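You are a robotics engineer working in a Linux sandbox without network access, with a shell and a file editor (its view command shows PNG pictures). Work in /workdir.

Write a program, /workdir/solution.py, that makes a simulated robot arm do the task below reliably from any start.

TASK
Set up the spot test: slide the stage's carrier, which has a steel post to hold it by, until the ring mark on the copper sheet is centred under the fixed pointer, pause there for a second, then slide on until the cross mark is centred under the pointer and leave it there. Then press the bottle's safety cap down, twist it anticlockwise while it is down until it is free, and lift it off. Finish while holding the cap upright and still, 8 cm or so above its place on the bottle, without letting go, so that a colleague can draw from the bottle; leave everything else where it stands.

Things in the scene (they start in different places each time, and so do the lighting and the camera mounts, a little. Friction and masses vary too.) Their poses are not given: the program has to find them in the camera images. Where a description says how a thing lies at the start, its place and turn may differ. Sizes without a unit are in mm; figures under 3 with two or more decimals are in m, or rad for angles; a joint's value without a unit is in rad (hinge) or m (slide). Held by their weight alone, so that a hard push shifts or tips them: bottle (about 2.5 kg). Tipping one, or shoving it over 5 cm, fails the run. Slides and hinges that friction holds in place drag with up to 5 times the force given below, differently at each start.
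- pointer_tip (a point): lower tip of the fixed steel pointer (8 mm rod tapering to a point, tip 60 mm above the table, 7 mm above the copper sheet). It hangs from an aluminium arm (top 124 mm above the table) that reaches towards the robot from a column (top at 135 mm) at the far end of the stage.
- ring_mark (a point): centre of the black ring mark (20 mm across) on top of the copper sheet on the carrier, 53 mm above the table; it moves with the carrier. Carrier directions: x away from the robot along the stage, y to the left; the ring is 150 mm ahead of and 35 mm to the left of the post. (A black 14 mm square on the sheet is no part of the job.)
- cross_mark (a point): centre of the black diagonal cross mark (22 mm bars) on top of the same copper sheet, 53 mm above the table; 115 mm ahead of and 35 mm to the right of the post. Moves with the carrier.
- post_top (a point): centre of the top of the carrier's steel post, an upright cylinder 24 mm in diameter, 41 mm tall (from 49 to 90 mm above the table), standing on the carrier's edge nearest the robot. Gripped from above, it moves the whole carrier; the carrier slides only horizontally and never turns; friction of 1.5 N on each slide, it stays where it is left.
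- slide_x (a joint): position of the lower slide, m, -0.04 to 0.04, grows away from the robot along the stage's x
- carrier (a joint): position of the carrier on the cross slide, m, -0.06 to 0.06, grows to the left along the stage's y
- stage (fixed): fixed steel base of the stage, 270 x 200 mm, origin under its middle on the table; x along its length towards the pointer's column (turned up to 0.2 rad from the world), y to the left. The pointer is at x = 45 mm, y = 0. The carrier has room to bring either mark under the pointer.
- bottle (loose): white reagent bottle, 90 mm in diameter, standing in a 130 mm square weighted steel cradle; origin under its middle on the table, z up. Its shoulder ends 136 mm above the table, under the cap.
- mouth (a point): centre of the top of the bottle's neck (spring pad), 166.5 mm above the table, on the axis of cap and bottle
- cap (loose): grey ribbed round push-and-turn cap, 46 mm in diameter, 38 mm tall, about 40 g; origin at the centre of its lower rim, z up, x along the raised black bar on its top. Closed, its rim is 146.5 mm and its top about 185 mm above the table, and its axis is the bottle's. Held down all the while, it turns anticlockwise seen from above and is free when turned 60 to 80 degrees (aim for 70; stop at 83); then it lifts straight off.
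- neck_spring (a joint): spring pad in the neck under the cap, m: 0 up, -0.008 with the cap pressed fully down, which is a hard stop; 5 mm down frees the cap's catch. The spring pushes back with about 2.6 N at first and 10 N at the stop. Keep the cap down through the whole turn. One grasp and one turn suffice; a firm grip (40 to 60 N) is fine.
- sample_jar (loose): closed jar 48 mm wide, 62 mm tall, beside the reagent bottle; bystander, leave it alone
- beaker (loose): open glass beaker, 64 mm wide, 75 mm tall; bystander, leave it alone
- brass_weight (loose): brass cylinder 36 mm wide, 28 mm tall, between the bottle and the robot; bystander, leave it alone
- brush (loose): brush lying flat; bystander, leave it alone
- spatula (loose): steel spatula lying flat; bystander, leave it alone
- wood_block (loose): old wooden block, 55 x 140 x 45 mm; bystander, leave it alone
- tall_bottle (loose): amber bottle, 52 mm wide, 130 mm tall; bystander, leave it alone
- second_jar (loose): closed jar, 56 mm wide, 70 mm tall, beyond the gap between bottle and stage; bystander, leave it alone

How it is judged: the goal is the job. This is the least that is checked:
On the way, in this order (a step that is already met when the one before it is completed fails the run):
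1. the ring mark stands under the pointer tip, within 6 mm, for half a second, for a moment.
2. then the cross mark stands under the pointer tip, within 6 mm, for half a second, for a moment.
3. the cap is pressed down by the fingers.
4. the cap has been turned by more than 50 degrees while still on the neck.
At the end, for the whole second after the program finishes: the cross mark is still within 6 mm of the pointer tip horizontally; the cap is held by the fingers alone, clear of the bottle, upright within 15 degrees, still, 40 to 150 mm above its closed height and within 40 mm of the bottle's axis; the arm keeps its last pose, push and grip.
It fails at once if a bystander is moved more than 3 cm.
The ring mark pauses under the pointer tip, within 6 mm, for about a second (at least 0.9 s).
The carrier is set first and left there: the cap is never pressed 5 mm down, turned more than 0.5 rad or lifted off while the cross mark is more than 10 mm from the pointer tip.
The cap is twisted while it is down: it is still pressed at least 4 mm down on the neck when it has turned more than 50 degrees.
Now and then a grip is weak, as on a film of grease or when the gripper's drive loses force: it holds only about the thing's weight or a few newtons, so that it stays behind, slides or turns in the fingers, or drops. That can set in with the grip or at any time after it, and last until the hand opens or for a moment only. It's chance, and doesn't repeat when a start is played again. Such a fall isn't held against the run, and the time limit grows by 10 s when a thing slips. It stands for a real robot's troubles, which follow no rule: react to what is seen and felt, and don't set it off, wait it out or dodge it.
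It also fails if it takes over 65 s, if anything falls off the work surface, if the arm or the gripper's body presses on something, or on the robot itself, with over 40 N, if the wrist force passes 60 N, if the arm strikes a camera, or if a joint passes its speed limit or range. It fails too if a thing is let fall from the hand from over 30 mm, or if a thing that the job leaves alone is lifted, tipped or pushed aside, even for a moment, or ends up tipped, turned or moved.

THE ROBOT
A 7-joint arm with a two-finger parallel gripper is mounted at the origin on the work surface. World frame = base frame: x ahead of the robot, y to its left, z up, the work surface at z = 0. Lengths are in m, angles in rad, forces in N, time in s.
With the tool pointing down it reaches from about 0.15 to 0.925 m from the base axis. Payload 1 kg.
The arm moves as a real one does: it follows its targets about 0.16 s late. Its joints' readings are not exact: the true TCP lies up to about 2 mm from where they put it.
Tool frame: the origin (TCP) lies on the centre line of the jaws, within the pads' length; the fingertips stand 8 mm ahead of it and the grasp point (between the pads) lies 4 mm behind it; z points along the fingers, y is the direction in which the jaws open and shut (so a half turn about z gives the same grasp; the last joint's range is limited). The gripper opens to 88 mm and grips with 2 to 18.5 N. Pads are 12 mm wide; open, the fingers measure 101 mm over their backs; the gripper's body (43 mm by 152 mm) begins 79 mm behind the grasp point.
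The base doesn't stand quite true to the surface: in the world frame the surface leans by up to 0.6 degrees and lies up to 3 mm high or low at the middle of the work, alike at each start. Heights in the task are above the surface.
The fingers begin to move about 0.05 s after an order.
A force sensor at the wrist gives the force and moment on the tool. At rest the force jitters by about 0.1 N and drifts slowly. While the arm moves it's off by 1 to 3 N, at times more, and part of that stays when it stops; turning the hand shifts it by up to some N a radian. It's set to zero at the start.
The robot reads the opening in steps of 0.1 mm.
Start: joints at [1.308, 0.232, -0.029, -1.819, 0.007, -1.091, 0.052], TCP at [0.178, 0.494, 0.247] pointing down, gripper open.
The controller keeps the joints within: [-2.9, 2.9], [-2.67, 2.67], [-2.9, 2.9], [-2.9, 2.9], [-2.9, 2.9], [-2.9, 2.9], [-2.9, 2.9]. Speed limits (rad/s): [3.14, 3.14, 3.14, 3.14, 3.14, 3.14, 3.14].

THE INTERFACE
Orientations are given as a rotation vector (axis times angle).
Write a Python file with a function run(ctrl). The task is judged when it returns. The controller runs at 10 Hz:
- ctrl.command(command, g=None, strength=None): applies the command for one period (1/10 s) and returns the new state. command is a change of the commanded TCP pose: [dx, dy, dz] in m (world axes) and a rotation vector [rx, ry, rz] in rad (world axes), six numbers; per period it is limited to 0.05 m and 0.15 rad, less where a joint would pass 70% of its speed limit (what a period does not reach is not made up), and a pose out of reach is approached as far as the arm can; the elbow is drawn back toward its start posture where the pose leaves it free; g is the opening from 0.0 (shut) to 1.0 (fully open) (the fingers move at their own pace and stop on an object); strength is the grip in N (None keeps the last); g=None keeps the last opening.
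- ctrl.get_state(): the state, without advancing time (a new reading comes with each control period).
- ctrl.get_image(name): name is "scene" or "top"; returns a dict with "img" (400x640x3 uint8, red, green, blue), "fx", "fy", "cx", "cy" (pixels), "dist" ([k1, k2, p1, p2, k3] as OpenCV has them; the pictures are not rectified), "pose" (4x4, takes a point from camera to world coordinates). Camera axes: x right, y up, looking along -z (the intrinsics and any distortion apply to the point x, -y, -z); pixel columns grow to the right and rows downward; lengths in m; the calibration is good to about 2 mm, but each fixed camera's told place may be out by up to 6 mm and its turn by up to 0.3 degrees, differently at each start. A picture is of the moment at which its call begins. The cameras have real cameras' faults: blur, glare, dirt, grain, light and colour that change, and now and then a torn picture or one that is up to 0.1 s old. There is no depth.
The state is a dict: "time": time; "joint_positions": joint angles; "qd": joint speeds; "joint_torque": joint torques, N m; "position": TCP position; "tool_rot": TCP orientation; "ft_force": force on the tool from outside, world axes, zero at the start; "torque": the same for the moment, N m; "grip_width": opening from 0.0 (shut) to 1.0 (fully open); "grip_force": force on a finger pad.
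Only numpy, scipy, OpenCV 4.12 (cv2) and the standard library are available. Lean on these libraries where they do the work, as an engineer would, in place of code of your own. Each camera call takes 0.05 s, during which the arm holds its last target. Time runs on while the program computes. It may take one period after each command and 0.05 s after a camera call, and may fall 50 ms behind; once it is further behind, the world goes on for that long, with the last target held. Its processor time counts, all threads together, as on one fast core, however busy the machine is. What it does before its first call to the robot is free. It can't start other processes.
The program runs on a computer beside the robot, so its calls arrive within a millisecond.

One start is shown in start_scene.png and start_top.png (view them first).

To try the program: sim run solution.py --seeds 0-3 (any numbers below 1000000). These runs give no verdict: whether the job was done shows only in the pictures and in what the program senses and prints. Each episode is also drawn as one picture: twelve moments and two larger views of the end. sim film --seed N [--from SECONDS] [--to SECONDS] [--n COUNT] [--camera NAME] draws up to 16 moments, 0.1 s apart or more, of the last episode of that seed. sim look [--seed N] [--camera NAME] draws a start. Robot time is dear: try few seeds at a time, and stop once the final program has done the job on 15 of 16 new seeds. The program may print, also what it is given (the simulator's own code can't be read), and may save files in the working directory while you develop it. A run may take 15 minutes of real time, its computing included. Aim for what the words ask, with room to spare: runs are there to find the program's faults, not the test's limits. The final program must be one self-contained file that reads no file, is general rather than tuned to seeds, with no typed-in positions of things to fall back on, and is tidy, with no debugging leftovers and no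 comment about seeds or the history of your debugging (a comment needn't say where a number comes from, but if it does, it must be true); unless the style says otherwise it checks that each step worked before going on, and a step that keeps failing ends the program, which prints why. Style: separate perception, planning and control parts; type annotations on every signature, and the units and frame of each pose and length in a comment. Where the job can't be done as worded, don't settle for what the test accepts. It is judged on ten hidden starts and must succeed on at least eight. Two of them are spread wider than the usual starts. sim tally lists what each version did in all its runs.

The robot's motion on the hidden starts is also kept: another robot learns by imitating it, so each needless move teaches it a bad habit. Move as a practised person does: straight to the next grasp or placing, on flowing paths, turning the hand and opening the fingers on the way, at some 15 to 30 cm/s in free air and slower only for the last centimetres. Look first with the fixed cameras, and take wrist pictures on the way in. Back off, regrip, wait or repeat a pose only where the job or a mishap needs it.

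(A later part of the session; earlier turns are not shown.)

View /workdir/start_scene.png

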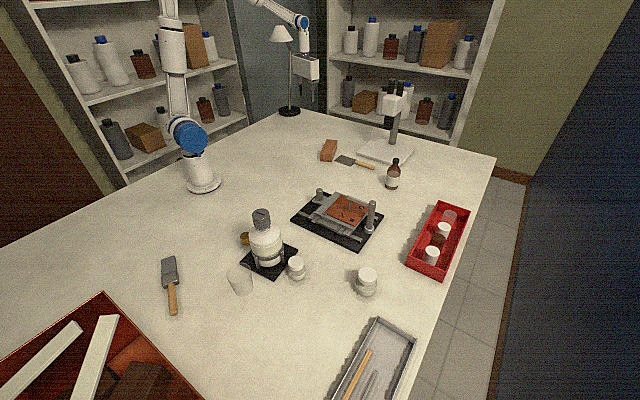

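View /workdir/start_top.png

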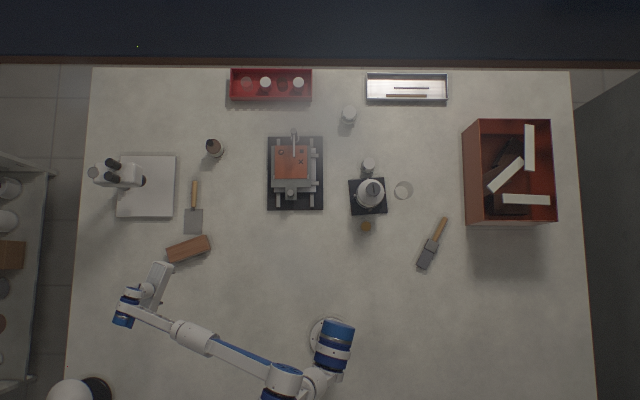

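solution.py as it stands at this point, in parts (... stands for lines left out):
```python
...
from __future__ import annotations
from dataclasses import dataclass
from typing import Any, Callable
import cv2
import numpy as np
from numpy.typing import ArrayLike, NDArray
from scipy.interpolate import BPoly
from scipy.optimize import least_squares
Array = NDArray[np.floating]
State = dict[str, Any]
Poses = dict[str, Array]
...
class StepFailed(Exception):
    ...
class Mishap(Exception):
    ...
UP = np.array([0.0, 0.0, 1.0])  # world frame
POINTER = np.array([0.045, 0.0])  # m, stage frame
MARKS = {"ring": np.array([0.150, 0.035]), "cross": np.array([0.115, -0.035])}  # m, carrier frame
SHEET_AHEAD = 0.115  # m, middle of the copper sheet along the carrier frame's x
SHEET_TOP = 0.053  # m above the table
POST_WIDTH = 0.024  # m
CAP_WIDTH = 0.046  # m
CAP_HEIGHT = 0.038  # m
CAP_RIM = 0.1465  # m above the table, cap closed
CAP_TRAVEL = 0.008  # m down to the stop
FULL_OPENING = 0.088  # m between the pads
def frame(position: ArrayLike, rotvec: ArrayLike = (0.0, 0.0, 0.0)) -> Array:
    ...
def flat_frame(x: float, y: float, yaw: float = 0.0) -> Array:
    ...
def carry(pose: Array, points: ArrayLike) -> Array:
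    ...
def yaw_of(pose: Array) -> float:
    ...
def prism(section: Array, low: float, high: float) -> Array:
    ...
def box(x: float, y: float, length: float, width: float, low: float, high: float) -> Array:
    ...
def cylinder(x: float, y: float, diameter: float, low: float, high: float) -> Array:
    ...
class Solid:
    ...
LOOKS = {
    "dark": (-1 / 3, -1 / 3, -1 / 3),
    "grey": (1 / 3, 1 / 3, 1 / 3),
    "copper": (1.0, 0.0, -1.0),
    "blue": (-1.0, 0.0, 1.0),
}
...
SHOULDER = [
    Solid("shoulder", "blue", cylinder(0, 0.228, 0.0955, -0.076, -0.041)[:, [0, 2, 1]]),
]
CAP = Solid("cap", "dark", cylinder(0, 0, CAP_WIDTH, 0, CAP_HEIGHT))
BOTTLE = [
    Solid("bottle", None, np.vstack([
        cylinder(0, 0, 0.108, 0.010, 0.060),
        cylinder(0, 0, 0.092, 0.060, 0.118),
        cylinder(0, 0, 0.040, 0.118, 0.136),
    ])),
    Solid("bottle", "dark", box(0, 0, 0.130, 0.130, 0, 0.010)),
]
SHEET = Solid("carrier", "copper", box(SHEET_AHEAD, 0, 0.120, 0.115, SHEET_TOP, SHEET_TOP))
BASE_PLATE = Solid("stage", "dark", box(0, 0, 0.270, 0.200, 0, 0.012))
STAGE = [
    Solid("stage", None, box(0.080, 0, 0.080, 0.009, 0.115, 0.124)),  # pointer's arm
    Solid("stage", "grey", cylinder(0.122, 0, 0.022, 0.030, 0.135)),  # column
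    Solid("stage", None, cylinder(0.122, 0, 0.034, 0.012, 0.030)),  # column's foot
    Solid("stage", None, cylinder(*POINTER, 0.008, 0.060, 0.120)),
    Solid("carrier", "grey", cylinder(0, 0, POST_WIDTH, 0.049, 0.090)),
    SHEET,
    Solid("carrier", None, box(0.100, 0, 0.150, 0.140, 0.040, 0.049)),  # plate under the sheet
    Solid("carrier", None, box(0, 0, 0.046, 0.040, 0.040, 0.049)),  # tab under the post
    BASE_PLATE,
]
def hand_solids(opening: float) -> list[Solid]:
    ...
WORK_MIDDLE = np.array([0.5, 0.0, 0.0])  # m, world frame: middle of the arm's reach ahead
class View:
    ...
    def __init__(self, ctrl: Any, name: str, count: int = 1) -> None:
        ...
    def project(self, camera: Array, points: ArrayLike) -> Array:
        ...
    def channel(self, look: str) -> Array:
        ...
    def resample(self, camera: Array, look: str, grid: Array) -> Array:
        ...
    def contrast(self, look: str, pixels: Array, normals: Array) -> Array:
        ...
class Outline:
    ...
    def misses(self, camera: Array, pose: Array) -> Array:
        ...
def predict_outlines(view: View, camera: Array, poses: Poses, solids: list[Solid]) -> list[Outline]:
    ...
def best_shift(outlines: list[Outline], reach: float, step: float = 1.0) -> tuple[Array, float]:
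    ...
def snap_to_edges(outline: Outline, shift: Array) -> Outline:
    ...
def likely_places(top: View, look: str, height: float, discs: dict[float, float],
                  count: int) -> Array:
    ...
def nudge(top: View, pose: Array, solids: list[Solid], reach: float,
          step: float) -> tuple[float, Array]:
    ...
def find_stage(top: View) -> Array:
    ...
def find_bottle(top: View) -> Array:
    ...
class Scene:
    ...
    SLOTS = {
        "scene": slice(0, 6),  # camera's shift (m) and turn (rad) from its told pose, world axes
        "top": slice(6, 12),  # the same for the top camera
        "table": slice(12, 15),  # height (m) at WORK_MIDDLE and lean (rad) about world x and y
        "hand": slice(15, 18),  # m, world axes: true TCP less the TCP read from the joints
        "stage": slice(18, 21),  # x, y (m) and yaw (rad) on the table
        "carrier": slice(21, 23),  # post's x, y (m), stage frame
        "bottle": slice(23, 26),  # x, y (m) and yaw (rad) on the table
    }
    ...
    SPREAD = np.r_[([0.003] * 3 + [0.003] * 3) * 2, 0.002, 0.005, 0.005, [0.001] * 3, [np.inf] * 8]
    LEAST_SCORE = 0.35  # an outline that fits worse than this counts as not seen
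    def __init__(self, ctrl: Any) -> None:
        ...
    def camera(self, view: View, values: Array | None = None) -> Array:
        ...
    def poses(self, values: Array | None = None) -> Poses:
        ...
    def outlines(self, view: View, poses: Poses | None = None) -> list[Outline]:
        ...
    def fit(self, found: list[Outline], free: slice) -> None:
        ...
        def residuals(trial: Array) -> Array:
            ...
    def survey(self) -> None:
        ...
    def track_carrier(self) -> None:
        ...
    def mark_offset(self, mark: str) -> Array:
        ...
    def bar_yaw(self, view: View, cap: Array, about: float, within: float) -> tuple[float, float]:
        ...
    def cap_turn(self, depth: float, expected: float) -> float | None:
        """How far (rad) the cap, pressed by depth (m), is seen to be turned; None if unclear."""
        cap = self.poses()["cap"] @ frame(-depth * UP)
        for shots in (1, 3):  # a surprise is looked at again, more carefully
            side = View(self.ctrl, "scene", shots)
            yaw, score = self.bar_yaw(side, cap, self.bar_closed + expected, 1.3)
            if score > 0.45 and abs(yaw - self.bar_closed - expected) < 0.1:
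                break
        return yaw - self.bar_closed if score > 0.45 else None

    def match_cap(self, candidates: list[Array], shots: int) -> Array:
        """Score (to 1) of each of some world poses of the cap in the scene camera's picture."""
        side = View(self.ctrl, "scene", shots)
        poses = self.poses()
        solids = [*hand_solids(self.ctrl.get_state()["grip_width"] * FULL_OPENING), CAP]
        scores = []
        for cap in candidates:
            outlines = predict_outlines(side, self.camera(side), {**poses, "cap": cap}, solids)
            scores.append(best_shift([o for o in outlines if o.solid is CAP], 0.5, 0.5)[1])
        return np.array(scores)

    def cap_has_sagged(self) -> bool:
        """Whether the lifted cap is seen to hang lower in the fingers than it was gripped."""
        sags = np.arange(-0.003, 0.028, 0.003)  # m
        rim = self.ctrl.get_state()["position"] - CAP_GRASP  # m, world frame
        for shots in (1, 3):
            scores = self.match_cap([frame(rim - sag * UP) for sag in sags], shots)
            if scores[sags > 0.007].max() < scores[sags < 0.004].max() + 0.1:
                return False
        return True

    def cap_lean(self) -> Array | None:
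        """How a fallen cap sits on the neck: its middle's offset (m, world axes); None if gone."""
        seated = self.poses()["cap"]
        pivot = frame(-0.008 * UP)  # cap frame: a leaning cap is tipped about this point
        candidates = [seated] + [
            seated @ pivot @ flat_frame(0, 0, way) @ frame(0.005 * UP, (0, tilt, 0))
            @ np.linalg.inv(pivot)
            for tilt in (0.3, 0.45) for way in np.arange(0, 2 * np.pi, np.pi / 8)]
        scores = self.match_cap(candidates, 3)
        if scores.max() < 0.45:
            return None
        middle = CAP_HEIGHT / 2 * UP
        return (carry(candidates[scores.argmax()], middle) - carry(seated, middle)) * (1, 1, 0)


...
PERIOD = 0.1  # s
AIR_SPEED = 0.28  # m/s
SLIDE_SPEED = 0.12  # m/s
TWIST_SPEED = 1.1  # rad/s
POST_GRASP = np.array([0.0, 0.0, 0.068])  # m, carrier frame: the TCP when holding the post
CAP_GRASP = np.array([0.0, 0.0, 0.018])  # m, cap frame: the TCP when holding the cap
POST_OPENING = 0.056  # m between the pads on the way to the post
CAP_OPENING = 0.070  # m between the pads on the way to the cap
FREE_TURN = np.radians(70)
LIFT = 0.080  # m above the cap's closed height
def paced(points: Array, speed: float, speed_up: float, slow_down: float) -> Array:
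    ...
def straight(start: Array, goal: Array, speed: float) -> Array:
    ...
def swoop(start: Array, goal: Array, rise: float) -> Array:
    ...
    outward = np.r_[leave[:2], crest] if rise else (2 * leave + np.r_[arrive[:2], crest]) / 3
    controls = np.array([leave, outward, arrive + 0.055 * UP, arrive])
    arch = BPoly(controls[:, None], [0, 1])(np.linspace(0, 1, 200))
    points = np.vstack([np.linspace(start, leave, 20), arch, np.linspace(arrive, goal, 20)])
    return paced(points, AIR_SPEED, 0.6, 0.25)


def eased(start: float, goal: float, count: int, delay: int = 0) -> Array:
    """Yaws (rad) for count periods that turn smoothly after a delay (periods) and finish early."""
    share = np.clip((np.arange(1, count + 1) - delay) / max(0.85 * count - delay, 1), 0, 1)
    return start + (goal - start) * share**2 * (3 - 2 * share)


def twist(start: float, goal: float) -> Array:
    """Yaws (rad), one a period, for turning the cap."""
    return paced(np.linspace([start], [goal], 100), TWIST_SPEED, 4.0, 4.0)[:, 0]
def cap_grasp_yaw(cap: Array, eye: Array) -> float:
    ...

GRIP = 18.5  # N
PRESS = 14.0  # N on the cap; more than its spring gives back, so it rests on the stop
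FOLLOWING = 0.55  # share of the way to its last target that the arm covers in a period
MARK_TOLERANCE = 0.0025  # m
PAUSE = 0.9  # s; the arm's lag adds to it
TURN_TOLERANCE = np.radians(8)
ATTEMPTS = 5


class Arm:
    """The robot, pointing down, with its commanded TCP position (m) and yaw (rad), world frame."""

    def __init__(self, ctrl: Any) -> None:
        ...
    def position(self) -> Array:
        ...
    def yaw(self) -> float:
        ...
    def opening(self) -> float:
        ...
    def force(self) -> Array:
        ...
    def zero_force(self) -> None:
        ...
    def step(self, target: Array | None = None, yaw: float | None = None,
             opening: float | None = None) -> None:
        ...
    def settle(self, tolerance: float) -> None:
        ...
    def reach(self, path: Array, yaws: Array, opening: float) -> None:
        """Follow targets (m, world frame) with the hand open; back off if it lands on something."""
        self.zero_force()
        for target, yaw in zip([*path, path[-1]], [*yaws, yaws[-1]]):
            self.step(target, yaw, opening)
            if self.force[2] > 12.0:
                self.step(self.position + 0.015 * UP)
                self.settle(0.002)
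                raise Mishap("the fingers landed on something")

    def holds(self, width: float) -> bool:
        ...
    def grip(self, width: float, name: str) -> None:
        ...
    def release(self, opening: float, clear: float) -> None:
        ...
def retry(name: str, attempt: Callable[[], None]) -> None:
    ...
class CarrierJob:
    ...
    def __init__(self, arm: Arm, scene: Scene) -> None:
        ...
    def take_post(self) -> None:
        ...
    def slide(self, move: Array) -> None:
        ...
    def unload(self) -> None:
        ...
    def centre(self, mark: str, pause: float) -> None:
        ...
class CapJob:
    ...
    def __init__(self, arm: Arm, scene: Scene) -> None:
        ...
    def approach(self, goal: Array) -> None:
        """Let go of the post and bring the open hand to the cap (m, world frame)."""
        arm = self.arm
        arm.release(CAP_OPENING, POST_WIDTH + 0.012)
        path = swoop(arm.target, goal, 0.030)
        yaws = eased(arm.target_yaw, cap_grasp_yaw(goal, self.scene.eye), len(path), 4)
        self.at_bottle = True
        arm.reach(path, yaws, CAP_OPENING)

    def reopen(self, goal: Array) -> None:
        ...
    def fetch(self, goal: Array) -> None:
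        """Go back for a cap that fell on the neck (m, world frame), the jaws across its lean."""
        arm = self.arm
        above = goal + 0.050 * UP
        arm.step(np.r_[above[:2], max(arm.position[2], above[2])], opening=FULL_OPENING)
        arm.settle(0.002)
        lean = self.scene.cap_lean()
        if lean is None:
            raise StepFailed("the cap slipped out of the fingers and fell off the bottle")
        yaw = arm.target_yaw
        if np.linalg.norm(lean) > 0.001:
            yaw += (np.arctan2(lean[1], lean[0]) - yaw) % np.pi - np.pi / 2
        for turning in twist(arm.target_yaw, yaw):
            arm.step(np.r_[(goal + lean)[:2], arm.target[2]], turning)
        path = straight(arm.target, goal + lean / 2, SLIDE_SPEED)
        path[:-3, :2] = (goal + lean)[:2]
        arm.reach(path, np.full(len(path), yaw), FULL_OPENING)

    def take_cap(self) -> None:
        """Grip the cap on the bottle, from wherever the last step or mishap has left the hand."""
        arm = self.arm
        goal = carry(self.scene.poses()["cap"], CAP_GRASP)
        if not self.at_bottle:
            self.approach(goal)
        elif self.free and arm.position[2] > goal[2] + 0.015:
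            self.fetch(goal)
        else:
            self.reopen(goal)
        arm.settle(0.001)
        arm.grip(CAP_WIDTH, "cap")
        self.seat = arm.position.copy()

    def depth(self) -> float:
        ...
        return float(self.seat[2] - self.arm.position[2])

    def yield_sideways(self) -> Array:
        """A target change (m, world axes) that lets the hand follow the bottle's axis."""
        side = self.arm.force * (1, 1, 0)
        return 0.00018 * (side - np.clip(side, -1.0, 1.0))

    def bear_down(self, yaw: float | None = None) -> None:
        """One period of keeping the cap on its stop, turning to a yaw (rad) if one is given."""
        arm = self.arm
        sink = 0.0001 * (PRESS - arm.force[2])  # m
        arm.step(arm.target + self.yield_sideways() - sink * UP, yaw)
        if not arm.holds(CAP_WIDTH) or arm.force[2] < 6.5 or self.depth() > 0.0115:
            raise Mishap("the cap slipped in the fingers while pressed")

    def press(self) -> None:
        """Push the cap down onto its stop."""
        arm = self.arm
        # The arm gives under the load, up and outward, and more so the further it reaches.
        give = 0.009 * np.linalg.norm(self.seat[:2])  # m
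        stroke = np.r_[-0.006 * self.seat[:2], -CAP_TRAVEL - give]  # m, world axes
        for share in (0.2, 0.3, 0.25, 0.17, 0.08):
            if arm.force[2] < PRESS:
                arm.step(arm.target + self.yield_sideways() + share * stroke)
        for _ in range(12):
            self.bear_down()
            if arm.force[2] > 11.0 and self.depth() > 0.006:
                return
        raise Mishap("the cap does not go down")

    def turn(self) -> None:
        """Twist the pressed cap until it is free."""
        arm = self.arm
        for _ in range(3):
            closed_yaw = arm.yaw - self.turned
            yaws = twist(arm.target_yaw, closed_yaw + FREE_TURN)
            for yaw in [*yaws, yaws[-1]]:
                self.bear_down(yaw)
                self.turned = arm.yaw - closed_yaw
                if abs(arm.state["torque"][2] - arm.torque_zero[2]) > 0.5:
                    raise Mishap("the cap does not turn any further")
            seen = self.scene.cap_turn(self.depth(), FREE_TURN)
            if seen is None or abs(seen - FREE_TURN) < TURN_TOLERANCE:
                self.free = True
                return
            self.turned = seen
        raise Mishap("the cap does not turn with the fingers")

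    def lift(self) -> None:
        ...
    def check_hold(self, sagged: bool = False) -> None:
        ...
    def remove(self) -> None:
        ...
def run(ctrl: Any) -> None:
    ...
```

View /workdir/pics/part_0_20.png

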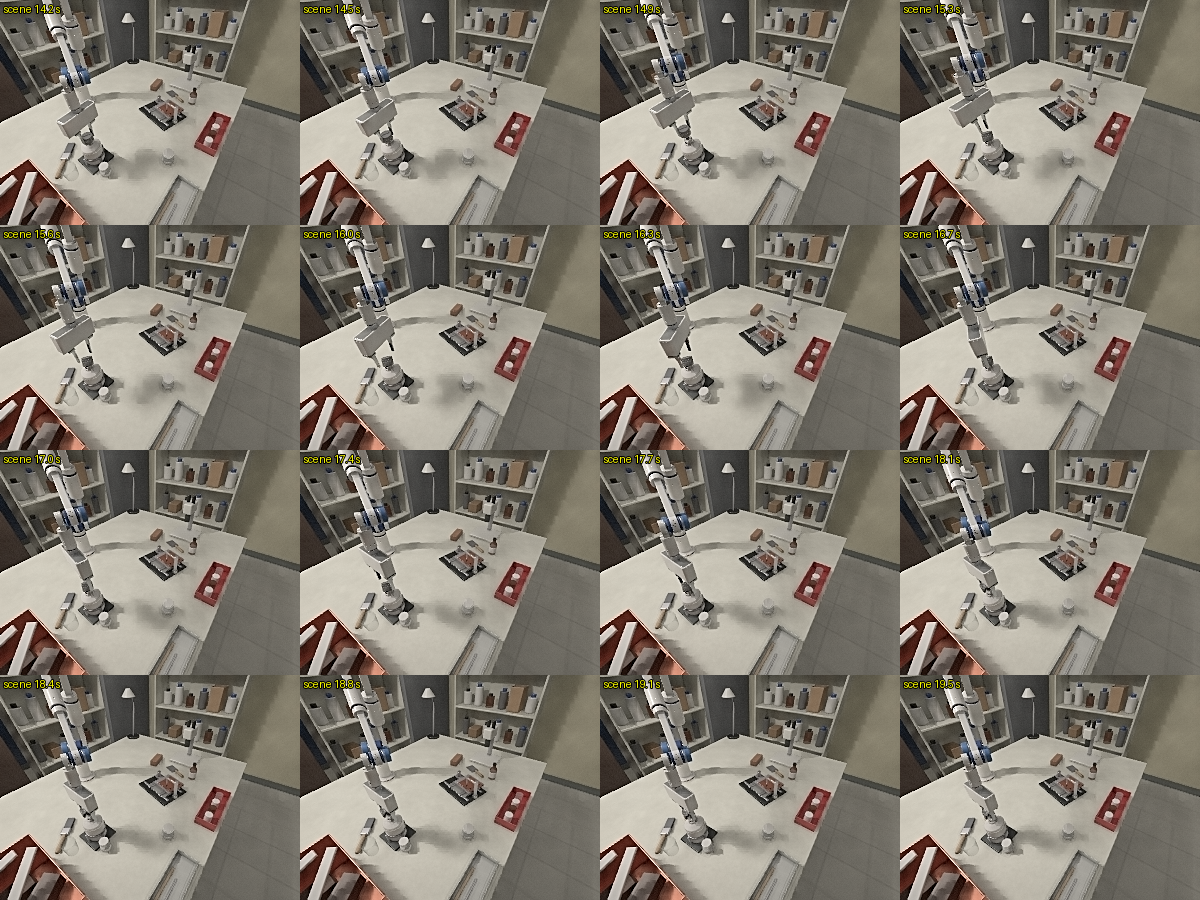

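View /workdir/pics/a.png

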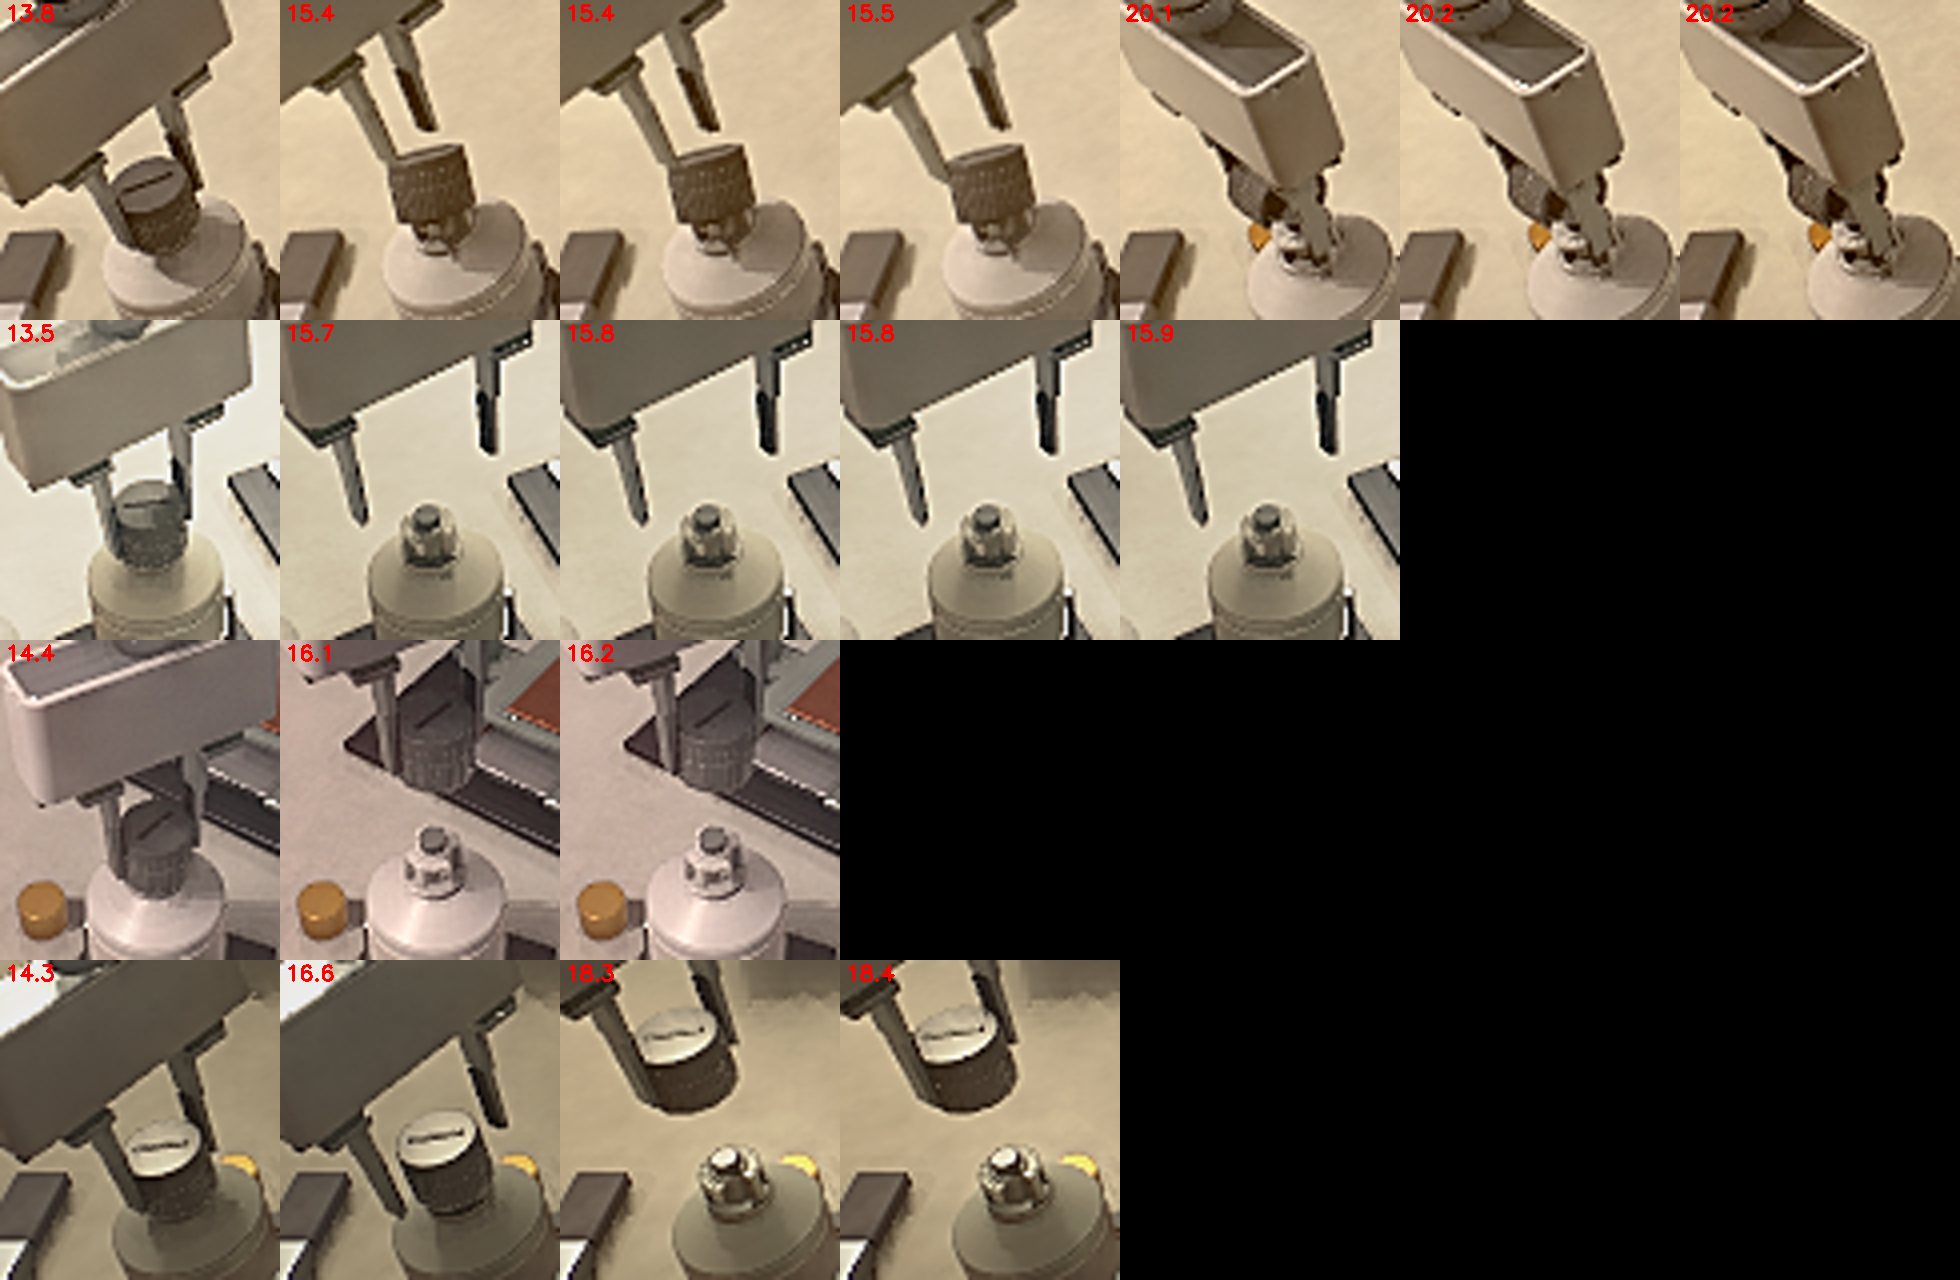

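```bash
cd /workdir; python3 - <<'E'
s=open('solution.py').read()
a=s.index("    def match_cap");b=s.index("    def cap_has_sagged")
s=s[:a]+'''    def match_cap(self, view: View, candidates: list[Array]) -> Array:
        """Score (to 1) of each of some world poses of the cap in a view."""
        poses, camera = self.poses(), self.camera(view)
        solids = [*hand_solids(self.ctrl.get_state()["grip_width"] * FULL_OPENING), CAP]
        scores = []
        for cap in candidates:
            outlines = predict_outlines(view, camera, {**poses, "cap": cap}, solids)
            scores.append(best_shift([o for o in outlines if o.solid is CAP], 0.5, 0.5)[1])
        return np.array(scores)

'''+s[b:]
s=s.replace('''            scores = self.match_cap([frame(rim - sag * UP) for sag in sags], shots)
''','''            side = View(self.ctrl, "scene", shots)
            scores = self.match_cap(side, [frame(rim - sag * UP) for sag in sags])
''')
s=s.replace('''        scores = self.match_cap(candidates, 3)
        if scores.max() < 0.45:
''','''        scores = np.mean([self.match_cap(View(self.ctrl, name, 3), candidates)
                          for name in ("scene", "top")], axis=0)
        if scores.max() < 0.45:
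''')
a=s.index("        above = goal + 0.050 * UP");b=s.index("    def take_cap")
s=s[:a]+'''        aside = goal + (0.0, -0.14 * np.sign(goal[1]), 0.09)  # out of the top camera's way
        path = swoop(arm.target, aside, 0.020)
        arm.reach(path, np.full(len(path), arm.target_yaw), FULL_OPENING)
        lean = self.scene.cap_lean()
        if lean is None:
            raise StepFailed("the cap slipped out of the fingers and fell off the bottle")
        yaw = arm.target_yaw
        if np.linalg.norm(lean) > 0.001:
            yaw += (np.arctan2(lean[1], lean[0]) - yaw) % np.pi - np.pi / 2
        path = np.vstack([swoop(arm.target, goal + lean, 0.0), np.linspace(goal + lean, goal, 4)])
        arm.reach(path, eased(arm.target_yaw, yaw, len(path) - 4, hold=4), FULL_OPENING)

'''.replace("eased(arm.target_yaw, yaw, len(path) - 4, hold=4)","eased(arm.target_yaw, yaw, len(path), end=0.6)")+s[b:]
s=s.replace('''def eased(start: float, goal: float, count: int, delay: int = 0) -> Array:
    """Yaws (rad) for count periods that turn smoothly after a delay (periods) and finish early."""
    share = np.clip((np.arange(1, count + 1) - delay) / max(0.85 * count - delay, 1), 0, 1)
''','''def eased(start: float, goal: float, count: int, begin: float = 0.0, end: float = 0.85) -> Array:
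    """Yaws (rad) for count periods, turning smoothly between two shares of that time."""
    share = np.clip((np.arange(1, count + 1) / count - begin) / (end - begin), 0, 1)
''').replace("len(path), 4)\n        self.at_bottle","len(path), begin=0.15)\n        self.at_bottle")
a=s.index("    def bear_down");b=s.index("    def turn(self)")
s=s[:a]+'''    def bear_down(self, yaw: float | None = None) -> None:
        """One period of keeping the cap on its stop, turning to a yaw (rad) if one is given."""
        arm = self.arm
        sink = 0.0001 * (PRESS - arm.force[2])  # m
        arm.step(arm.target + self.yield_sideways() - sink * UP, yaw)
        if not arm.holds(CAP_WIDTH) or arm.force[2] < 6.0 or self.depth() > CAP_TRAVEL + 0.0035:
            raise Mishap("the cap slipped in the fingers while pressed")

    def press(self) -> None:
        """Push the cap down onto its stop."""
        arm = self.arm
        # Part of the way round, the catch already keeps the cap half down.
        travel = CAP_TRAVEL / 2 if 0.15 < self.turned < 1.0 else CAP_TRAVEL  # m
        # The arm gives under the load, up and outward, and more so the further it reaches.
        give = 0.009 * np.linalg.norm(self.seat[:2])  # m
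        stroke = np.r_[-0.006 * self.seat[:2], -travel - give]  # m, world axes
        for share in (0.2, 0.3, 0.25, 0.17, 0.08):
            if arm.force[2] < PRESS and arm.holds(CAP_WIDTH):
                arm.step(arm.target + self.yield_sideways() + share * stroke)
        for _ in range(12):
            self.bear_down()
            if arm.force[2] > 11.0 and self.depth() > CAP_TRAVEL / 4:
                return
        raise Mishap("the cap does not go down")

'''+s[b:]
s=s.replace("ATTEMPTS = 5","ATTEMPTS = 6").replace("self.force[2] > 12.0","self.force[2] > 10.0")
open('solution.py','w').write(s)
E
cat > dev/x_weak.py <<'E'
class Ctl(Rec):
    # test only: weakens the grip (hidden from the pad reading if greasy), or lets go for a moment
    weak=False;done=False
    def command(s,cmd,g=None,strength=None):
        st=s.c.get_state();w=st['grip_width']*88;z=st['position'][2]
        mode=MODES['%03d'%(int(s.imgs[0][2]['pose'][0,3]*1e8)%1000)]
        held=st['grip_force']>10;cap=held and abs(w-45.5)<1
        if not s.done:
            if mode[0]=='air' and cap and z>mode[1]: s.weak=s.done=True
            if mode[0]=='post' and held and w<30 and st['time']>mode[1]: s.weak=s.done=True
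            if mode[0]=='turn' and cap and s.cum[5]>mode[1] and st['ft_force'][2]>9: s.weak=s.done=True
            if mode[0]=='drop' and cap and z>mode[1]:
                s.done=True;Rec.command(s,cmd*0,g=47/88);Rec.command(s,cmd*0);Rec.command(s,cmd*0);Rec.command(s,cmd*0);return Rec.command(s,cmd,g=0.)
            if s.done: print('   inject',mode,round(st['time'],1))
        if g is not None and g>.3: s.weak=False
        st=Rec.command(s,cmd,g,2. if s.weak else strength)
        return {**st,'grip_force':18.5} if s.weak else st
MODES={'273':('turn',-1.3),'307':('drop',.172),'296':('post',4.3),'925':('drop',.2),'807':('turn',-1.85),'569':('drop',.195)}
E
python3 dev/mk.py dev/x_weak.py; sim run dev/logged.py --seeds 15-20 | grep -v drawn | grep -v survey
```

```text
seed 15: ran (25.65 s, 0.55 s of it while the program computed)
  peaks (forces smoothed over 0.04 s; joint_speed as a share of its limit): {'wrist_N': 18.51, 'joint_speed': 0.32}
  printed:
       [0.8] bar_yaw (2.8, 0.94)
       [3.8] track_carrier ('off', [-28.5, -18.9], 'post-tcp', [0.7, 2.0, 0.4])
       [5.1] track_carrier ('off', [-0.4, -0.2], 'post-tcp', [0.8, 2.1, 0.4])
       [8.0] track_carrier ('off', [-1.4, -0.2], 'post-tcp', [0.8, 2.1, 0.3])
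       [12.0] press (8.3, [-0.8, 1.0, 14.2])
       [13.6] bar_yaw (70.5, 0.8)
       [13.6] turn ([0.9, 0.6, 8.4], [-0.9, 0.7, 12.6])
       [15.0] lift raised
    taking off the cap: the cap slipped out of the fingers
       [17.1] match_cap [0.62, 0.92, 0.93, 0.86, 0.73, 0.58, 0.41, 0.33, 0.21, 0.13, 0.15, 0.19, 0.31, 0.44, 0.62, 0.91, 0.92, 0.53, 0.5, 0.55, 0.69, 0.63, 0.37, 0.28, 0.15, 0.08, 0.04, 0.05, 0.16, 0.32, 0.61, 0.68, 0.59]
       [17.3] match_cap [0.58, 0.33, 0.47, 0.75, 0.8, 0.78, 0.63, 0.56, 0.42, 0.31, 0.15, 0.04, 0.09, 0.17, 0.24, 0.35, 0.38, 0.38, 0.37, 0.54, 0.65, 0.65, 0.58, 0.48, 0.36, 0.24, 0.02, 0.09, 0.15, 0.2, 0.31, 0.47, 0.43]
       [17.3] cap_lean [3.1, 7.3, 0.0]
    taking off the cap: no firm grip on the cap
       [20.8] bar_yaw (81.1, 0.94)
       [21.1] bar_yaw (81.1, 0.94)
       [22.1] press (8.1, [-2.5, 0.9, 15.4])
       [22.6] bar_yaw (74.0, 0.91)
       [22.6] turn ([-0.0, 0.3, 8.1], [1.7, -1.1, 13.7])
       [24.1] match_cap [0.91, 0.91, 0.83, 0.49, 0.13, 0.1, 0.15, 0.16, 0.15, 0.1, 0.09]
       [24.2] lift ([-0.0, -0.4, -79.9], 45.5)
    Done: the cross is under the pointer and the cap is held above the bottle.
    saved r 307
seed 16: ran (17.81 s, 0.56 s of it while the program computed)
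  peaks (forces smoothed over 0.04 s; joint_speed as a share of its limit): {'wrist_N': 14.92, 'joint_speed': 0.31}
  printed:
       [0.9] bar_yaw (1.1, 0.94)
       [4.1] track_carrier ('off', [-23.0, -16.9], 'post-tcp', [-0.0, 1.1, 0.4])
       inject ('post', 4.3) 4.3
    centring the ring: the post slipped in the fingers
       [4.9] track_carrier ('off', [-10.0, -12.2], 'post-tcp', [-3.8, 0.2, -1.5])
       [5.6] track_carrier ('off', [-10.1, -12.6], 'post-tcp', [-0.2, 1.0, -0.3])
       [6.9] track_carrier ('off', [-0.1, -0.8], 'post-tcp', [-0.2, 1.1, -0.3])
       [9.2] track_carrier ('off', [0.6, -0.3], 'post-tcp', [-0.2, 1.3, -0.3])
       [13.1] press (8.2, [-1.3, 0.2, 11.9])
       [14.7] bar_yaw (70.5, 0.76)
       [14.7] turn ([1.9, 0.4, 8.2], [-1.6, -0.8, 13.1])
       [16.3] match_cap [0.33, 0.31, 0.2, 0.15, 0.11, 0.04, 0.07, 0.04, 0.09, 0.01, -0.07]
       [16.4] lift ([1.0, 0.2, -80.0], 45.4)
    Done: the cross is under the pointer and the cap is held above the bottle.
    saved r 296
seed 17: ran (18.79 s, 0.59 s of it while the program computed)
  peaks (forces smoothed over 0.04 s; joint_speed as a share of its limit): {'wrist_N': 13.98, 'joint_speed': 0.32}
  printed:
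       [0.9] bar_yaw (1.1, 0.95)
       [4.3] track_carrier ('off', [-14.8, -42.5], 'post-tcp', [1.2, 1.6, 0.5])
       [5.9] track_carrier ('off', [-0.6, -0.7], 'post-tcp', [1.5, 1.5, 0.5])
       [8.3] track_carrier ('off', [0.6, 0.2], 'post-tcp', [1.3, 1.7, 0.5])
       [12.0] press (7.9, [-2.5, 0.2, 13.0])
       [13.6] bar_yaw (68.8, 0.64)
       [13.6] turn ([1.2, 0.3, 7.9], [-2.1, 0.1, 14.0])
       [15.2] lift raised
    taking off the cap: the cap slipped out of the fingers
       [17.2] match_cap [0.21, 0.3, 0.28, 0.17, 0.05, -0.01, 0.01, 0.01, 0.01, 0.01, 0.02, 0.02, 0.1, 0.18, 0.26, 0.3, 0.26, 0.35, 0.33, 0.22, 0.02, 0.0, 0.07, 0.01, -0.05, -0.07, -0.04, -0.02, 0.1, 0.22, 0.3, 0.31, 0.27]
       [17.4] match_cap [0.29, 0.24, 0.22, 0.24, 0.24, 0.21, 0.23, 0.29, 0.35, 0.34, 0.3, 0.19, 0.05, 0.09, 0.21, 0.27, 0.29, 0.07, 0.07, 0.13, 0.11, -0.01, 0.14, 0.21, 0.23, 0.24, 0.25, 0.08, -0.13, 0.11, 0.19, 0.22, 0.17]
       [17.4] cap_lean none
    Stopped: the cap slipped out of the fingers and fell off the bottle
    saved r 925
seed 18: ran (19.71 s, 0.66 s of it while the program computed)
  peaks (forces smoothed over 0.04 s; joint_speed as a share of its limit): {'wrist_N': 17.13, 'joint_speed': 0.33}
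  printed:
       [0.9] bar_yaw (1.1, 0.95)
       [4.0] track_carrier ('off', [-8.0, 16.4], 'post-tcp', [0.0, 0.5, 0.5])
       [5.9] track_carrier ('off', [-0.5, -0.5], 'post-tcp', [0.4, 0.6, 0.6])
       [8.2] track_carrier ('off', [0.7, 0.5], 'post-tcp', [-0.1, 0.6, 0.5])
       [12.8] press (8.2, [-2.4, 1.2, 14.2])
       inject ('turn', -1.3) 13.9
       [14.0] turn raised
    taking off the cap: the cap slipped in the fingers while pressed
       [14.8] bar_yaw (59.9, 0.81)
       [15.0] bar_yaw (59.9, 0.81)
       [16.0] press (7.9, [-0.5, 1.3, 12.9])
       [16.7] bar_yaw (74.0, 0.78)
       [16.7] turn ([-1.3, -0.4, 8.3], [-0.5, 1.1, 14.6])
       [18.2] match_cap [0.69, 0.97, 0.95, 0.62, 0.21, 0.32, 0.32, 0.21, 0.05, 0.19, 0.26]
       [18.3] lift ([-0.2, -0.6, -79.9], 45.3)
    Done: the cross is under the pointer and the cap is held above the bottle.
    saved r 273
seed 19: ran (20.58 s, 0.68 s of it while the program computed)
  peaks (forces smoothed over 0.04 s; joint_speed as a share of its limit): {'wrist_N': 14.55, 'joint_speed': 0.31}
  printed:
       [0.9] bar_yaw (-0.6, 0.96)
       [3.9] track_carrier ('off', [32.6, -4.9], 'post-tcp', [0.3, 2.0, 0.3])
       [5.6] track_carrier ('off', [-0.8, -0.8], 'post-tcp', [0.7, 2.1, 0.3])
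       [8.0] track_carrier ('off', [1.0, 0.1], 'post-tcp', [0.4, 2.2, 0.2])
       [12.2] press (8.2, [-2.4, 0.4, 13.1])
       inject ('turn', -1.85) 12.9
       [13.1] turn raised
    taking off the cap: the cap slipped in the fingers while pressed
       [13.8] bar_yaw (41.1, 0.62)
       [14.0] bar_yaw (41.1, 0.63)
       [14.8] press raised
    taking off the cap: the cap slipped in the fingers while pressed
       [15.5] bar_yaw (40.5, 0.61)
       [16.6] press (3.7, [-1.5, -0.8, 11.6])
       [17.5] bar_yaw (65.4, 0.89)
       [17.5] turn ([-0.1, -0.0, 3.7], [-1.3, -0.6, 13.8])
       [19.1] match_cap [0.53, 0.97, 1.0, 1.0, 0.85, 0.32, 0.13, 0.2, 0.25, 0.21, 0.08]
       [19.2] lift ([0.3, -0.2, -80.0], 45.6)
    Done: the cross is under the pointer and the cap is held above the bottle.
    saved r 807
seed 20: ran (20.58 s, 0.53 s of it while the program computed)
  peaks (forces smoothed over 0.04 s; joint_speed as a share of its limit): {'wrist_N': 19.55, 'joint_speed': 0.32}
  printed:
       [0.8] bar_yaw (-4.1, 0.94)
       [3.8] track_carrier ('off', [-14.5, -16.9], 'post-tcp', [0.5, 1.1, 0.4])
       [5.1] track_carrier ('off', [-0.4, -0.4], 'post-tcp', [0.5, 1.3, 0.4])
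       [7.6] track_carrier ('off', [0.6, -0.2], 'post-tcp', [0.3, 1.0, 0.4])
       [12.1] press raised
    taking off the cap: the cap slipped in the fingers while pressed
       [12.8] bar_yaw (-2.9, 0.75)
       [13.9] press (8.2, [-3.4, 0.9, 15.8])
       [15.5] bar_yaw (67.1, 0.94)
       [15.5] turn ([-1.8, -2.0, 8.1], [1.1, 1.8, 14.6])
       [17.0] lift raised
    taking off the cap: the cap slipped out of the fingers
       [19.0] match_cap [0.16, 0.24, 0.26, 0.21, 0.08, -0.08, -0.06, -0.04, -0.02, 0.04, 0.11, 0.12, 0.11, 0.1, 0.11, 0.13, 0.19, 0.23, 0.31, 0.3, -0.02, -0.14, -0.06, -0.09, -0.02, -0.07, 0.04, 0.09, 0.08, 0.0, 0.15, 0.24, 0.26]
       [19.2] match_cap [0.23, 0.37, 0.25, 0.26, 0.5, 0.6, 0.63, 0.52, 0.37, 0.28, 0.12, -0.01, -0.02, 0.03, 0.06, 0.24, 0.43, 0.45, 0.38, 0.3, 0.54, 0.59, 0.52, 0.38, 0.3, 0.15, -0.05, -0.08, -0.03, 0.02, 0.09, 0.23, 0.43]
       [19.2] cap_lean none
    Stopped: the cap slipped out of the fingers and fell off the bottle
    saved r 569
6 run
```

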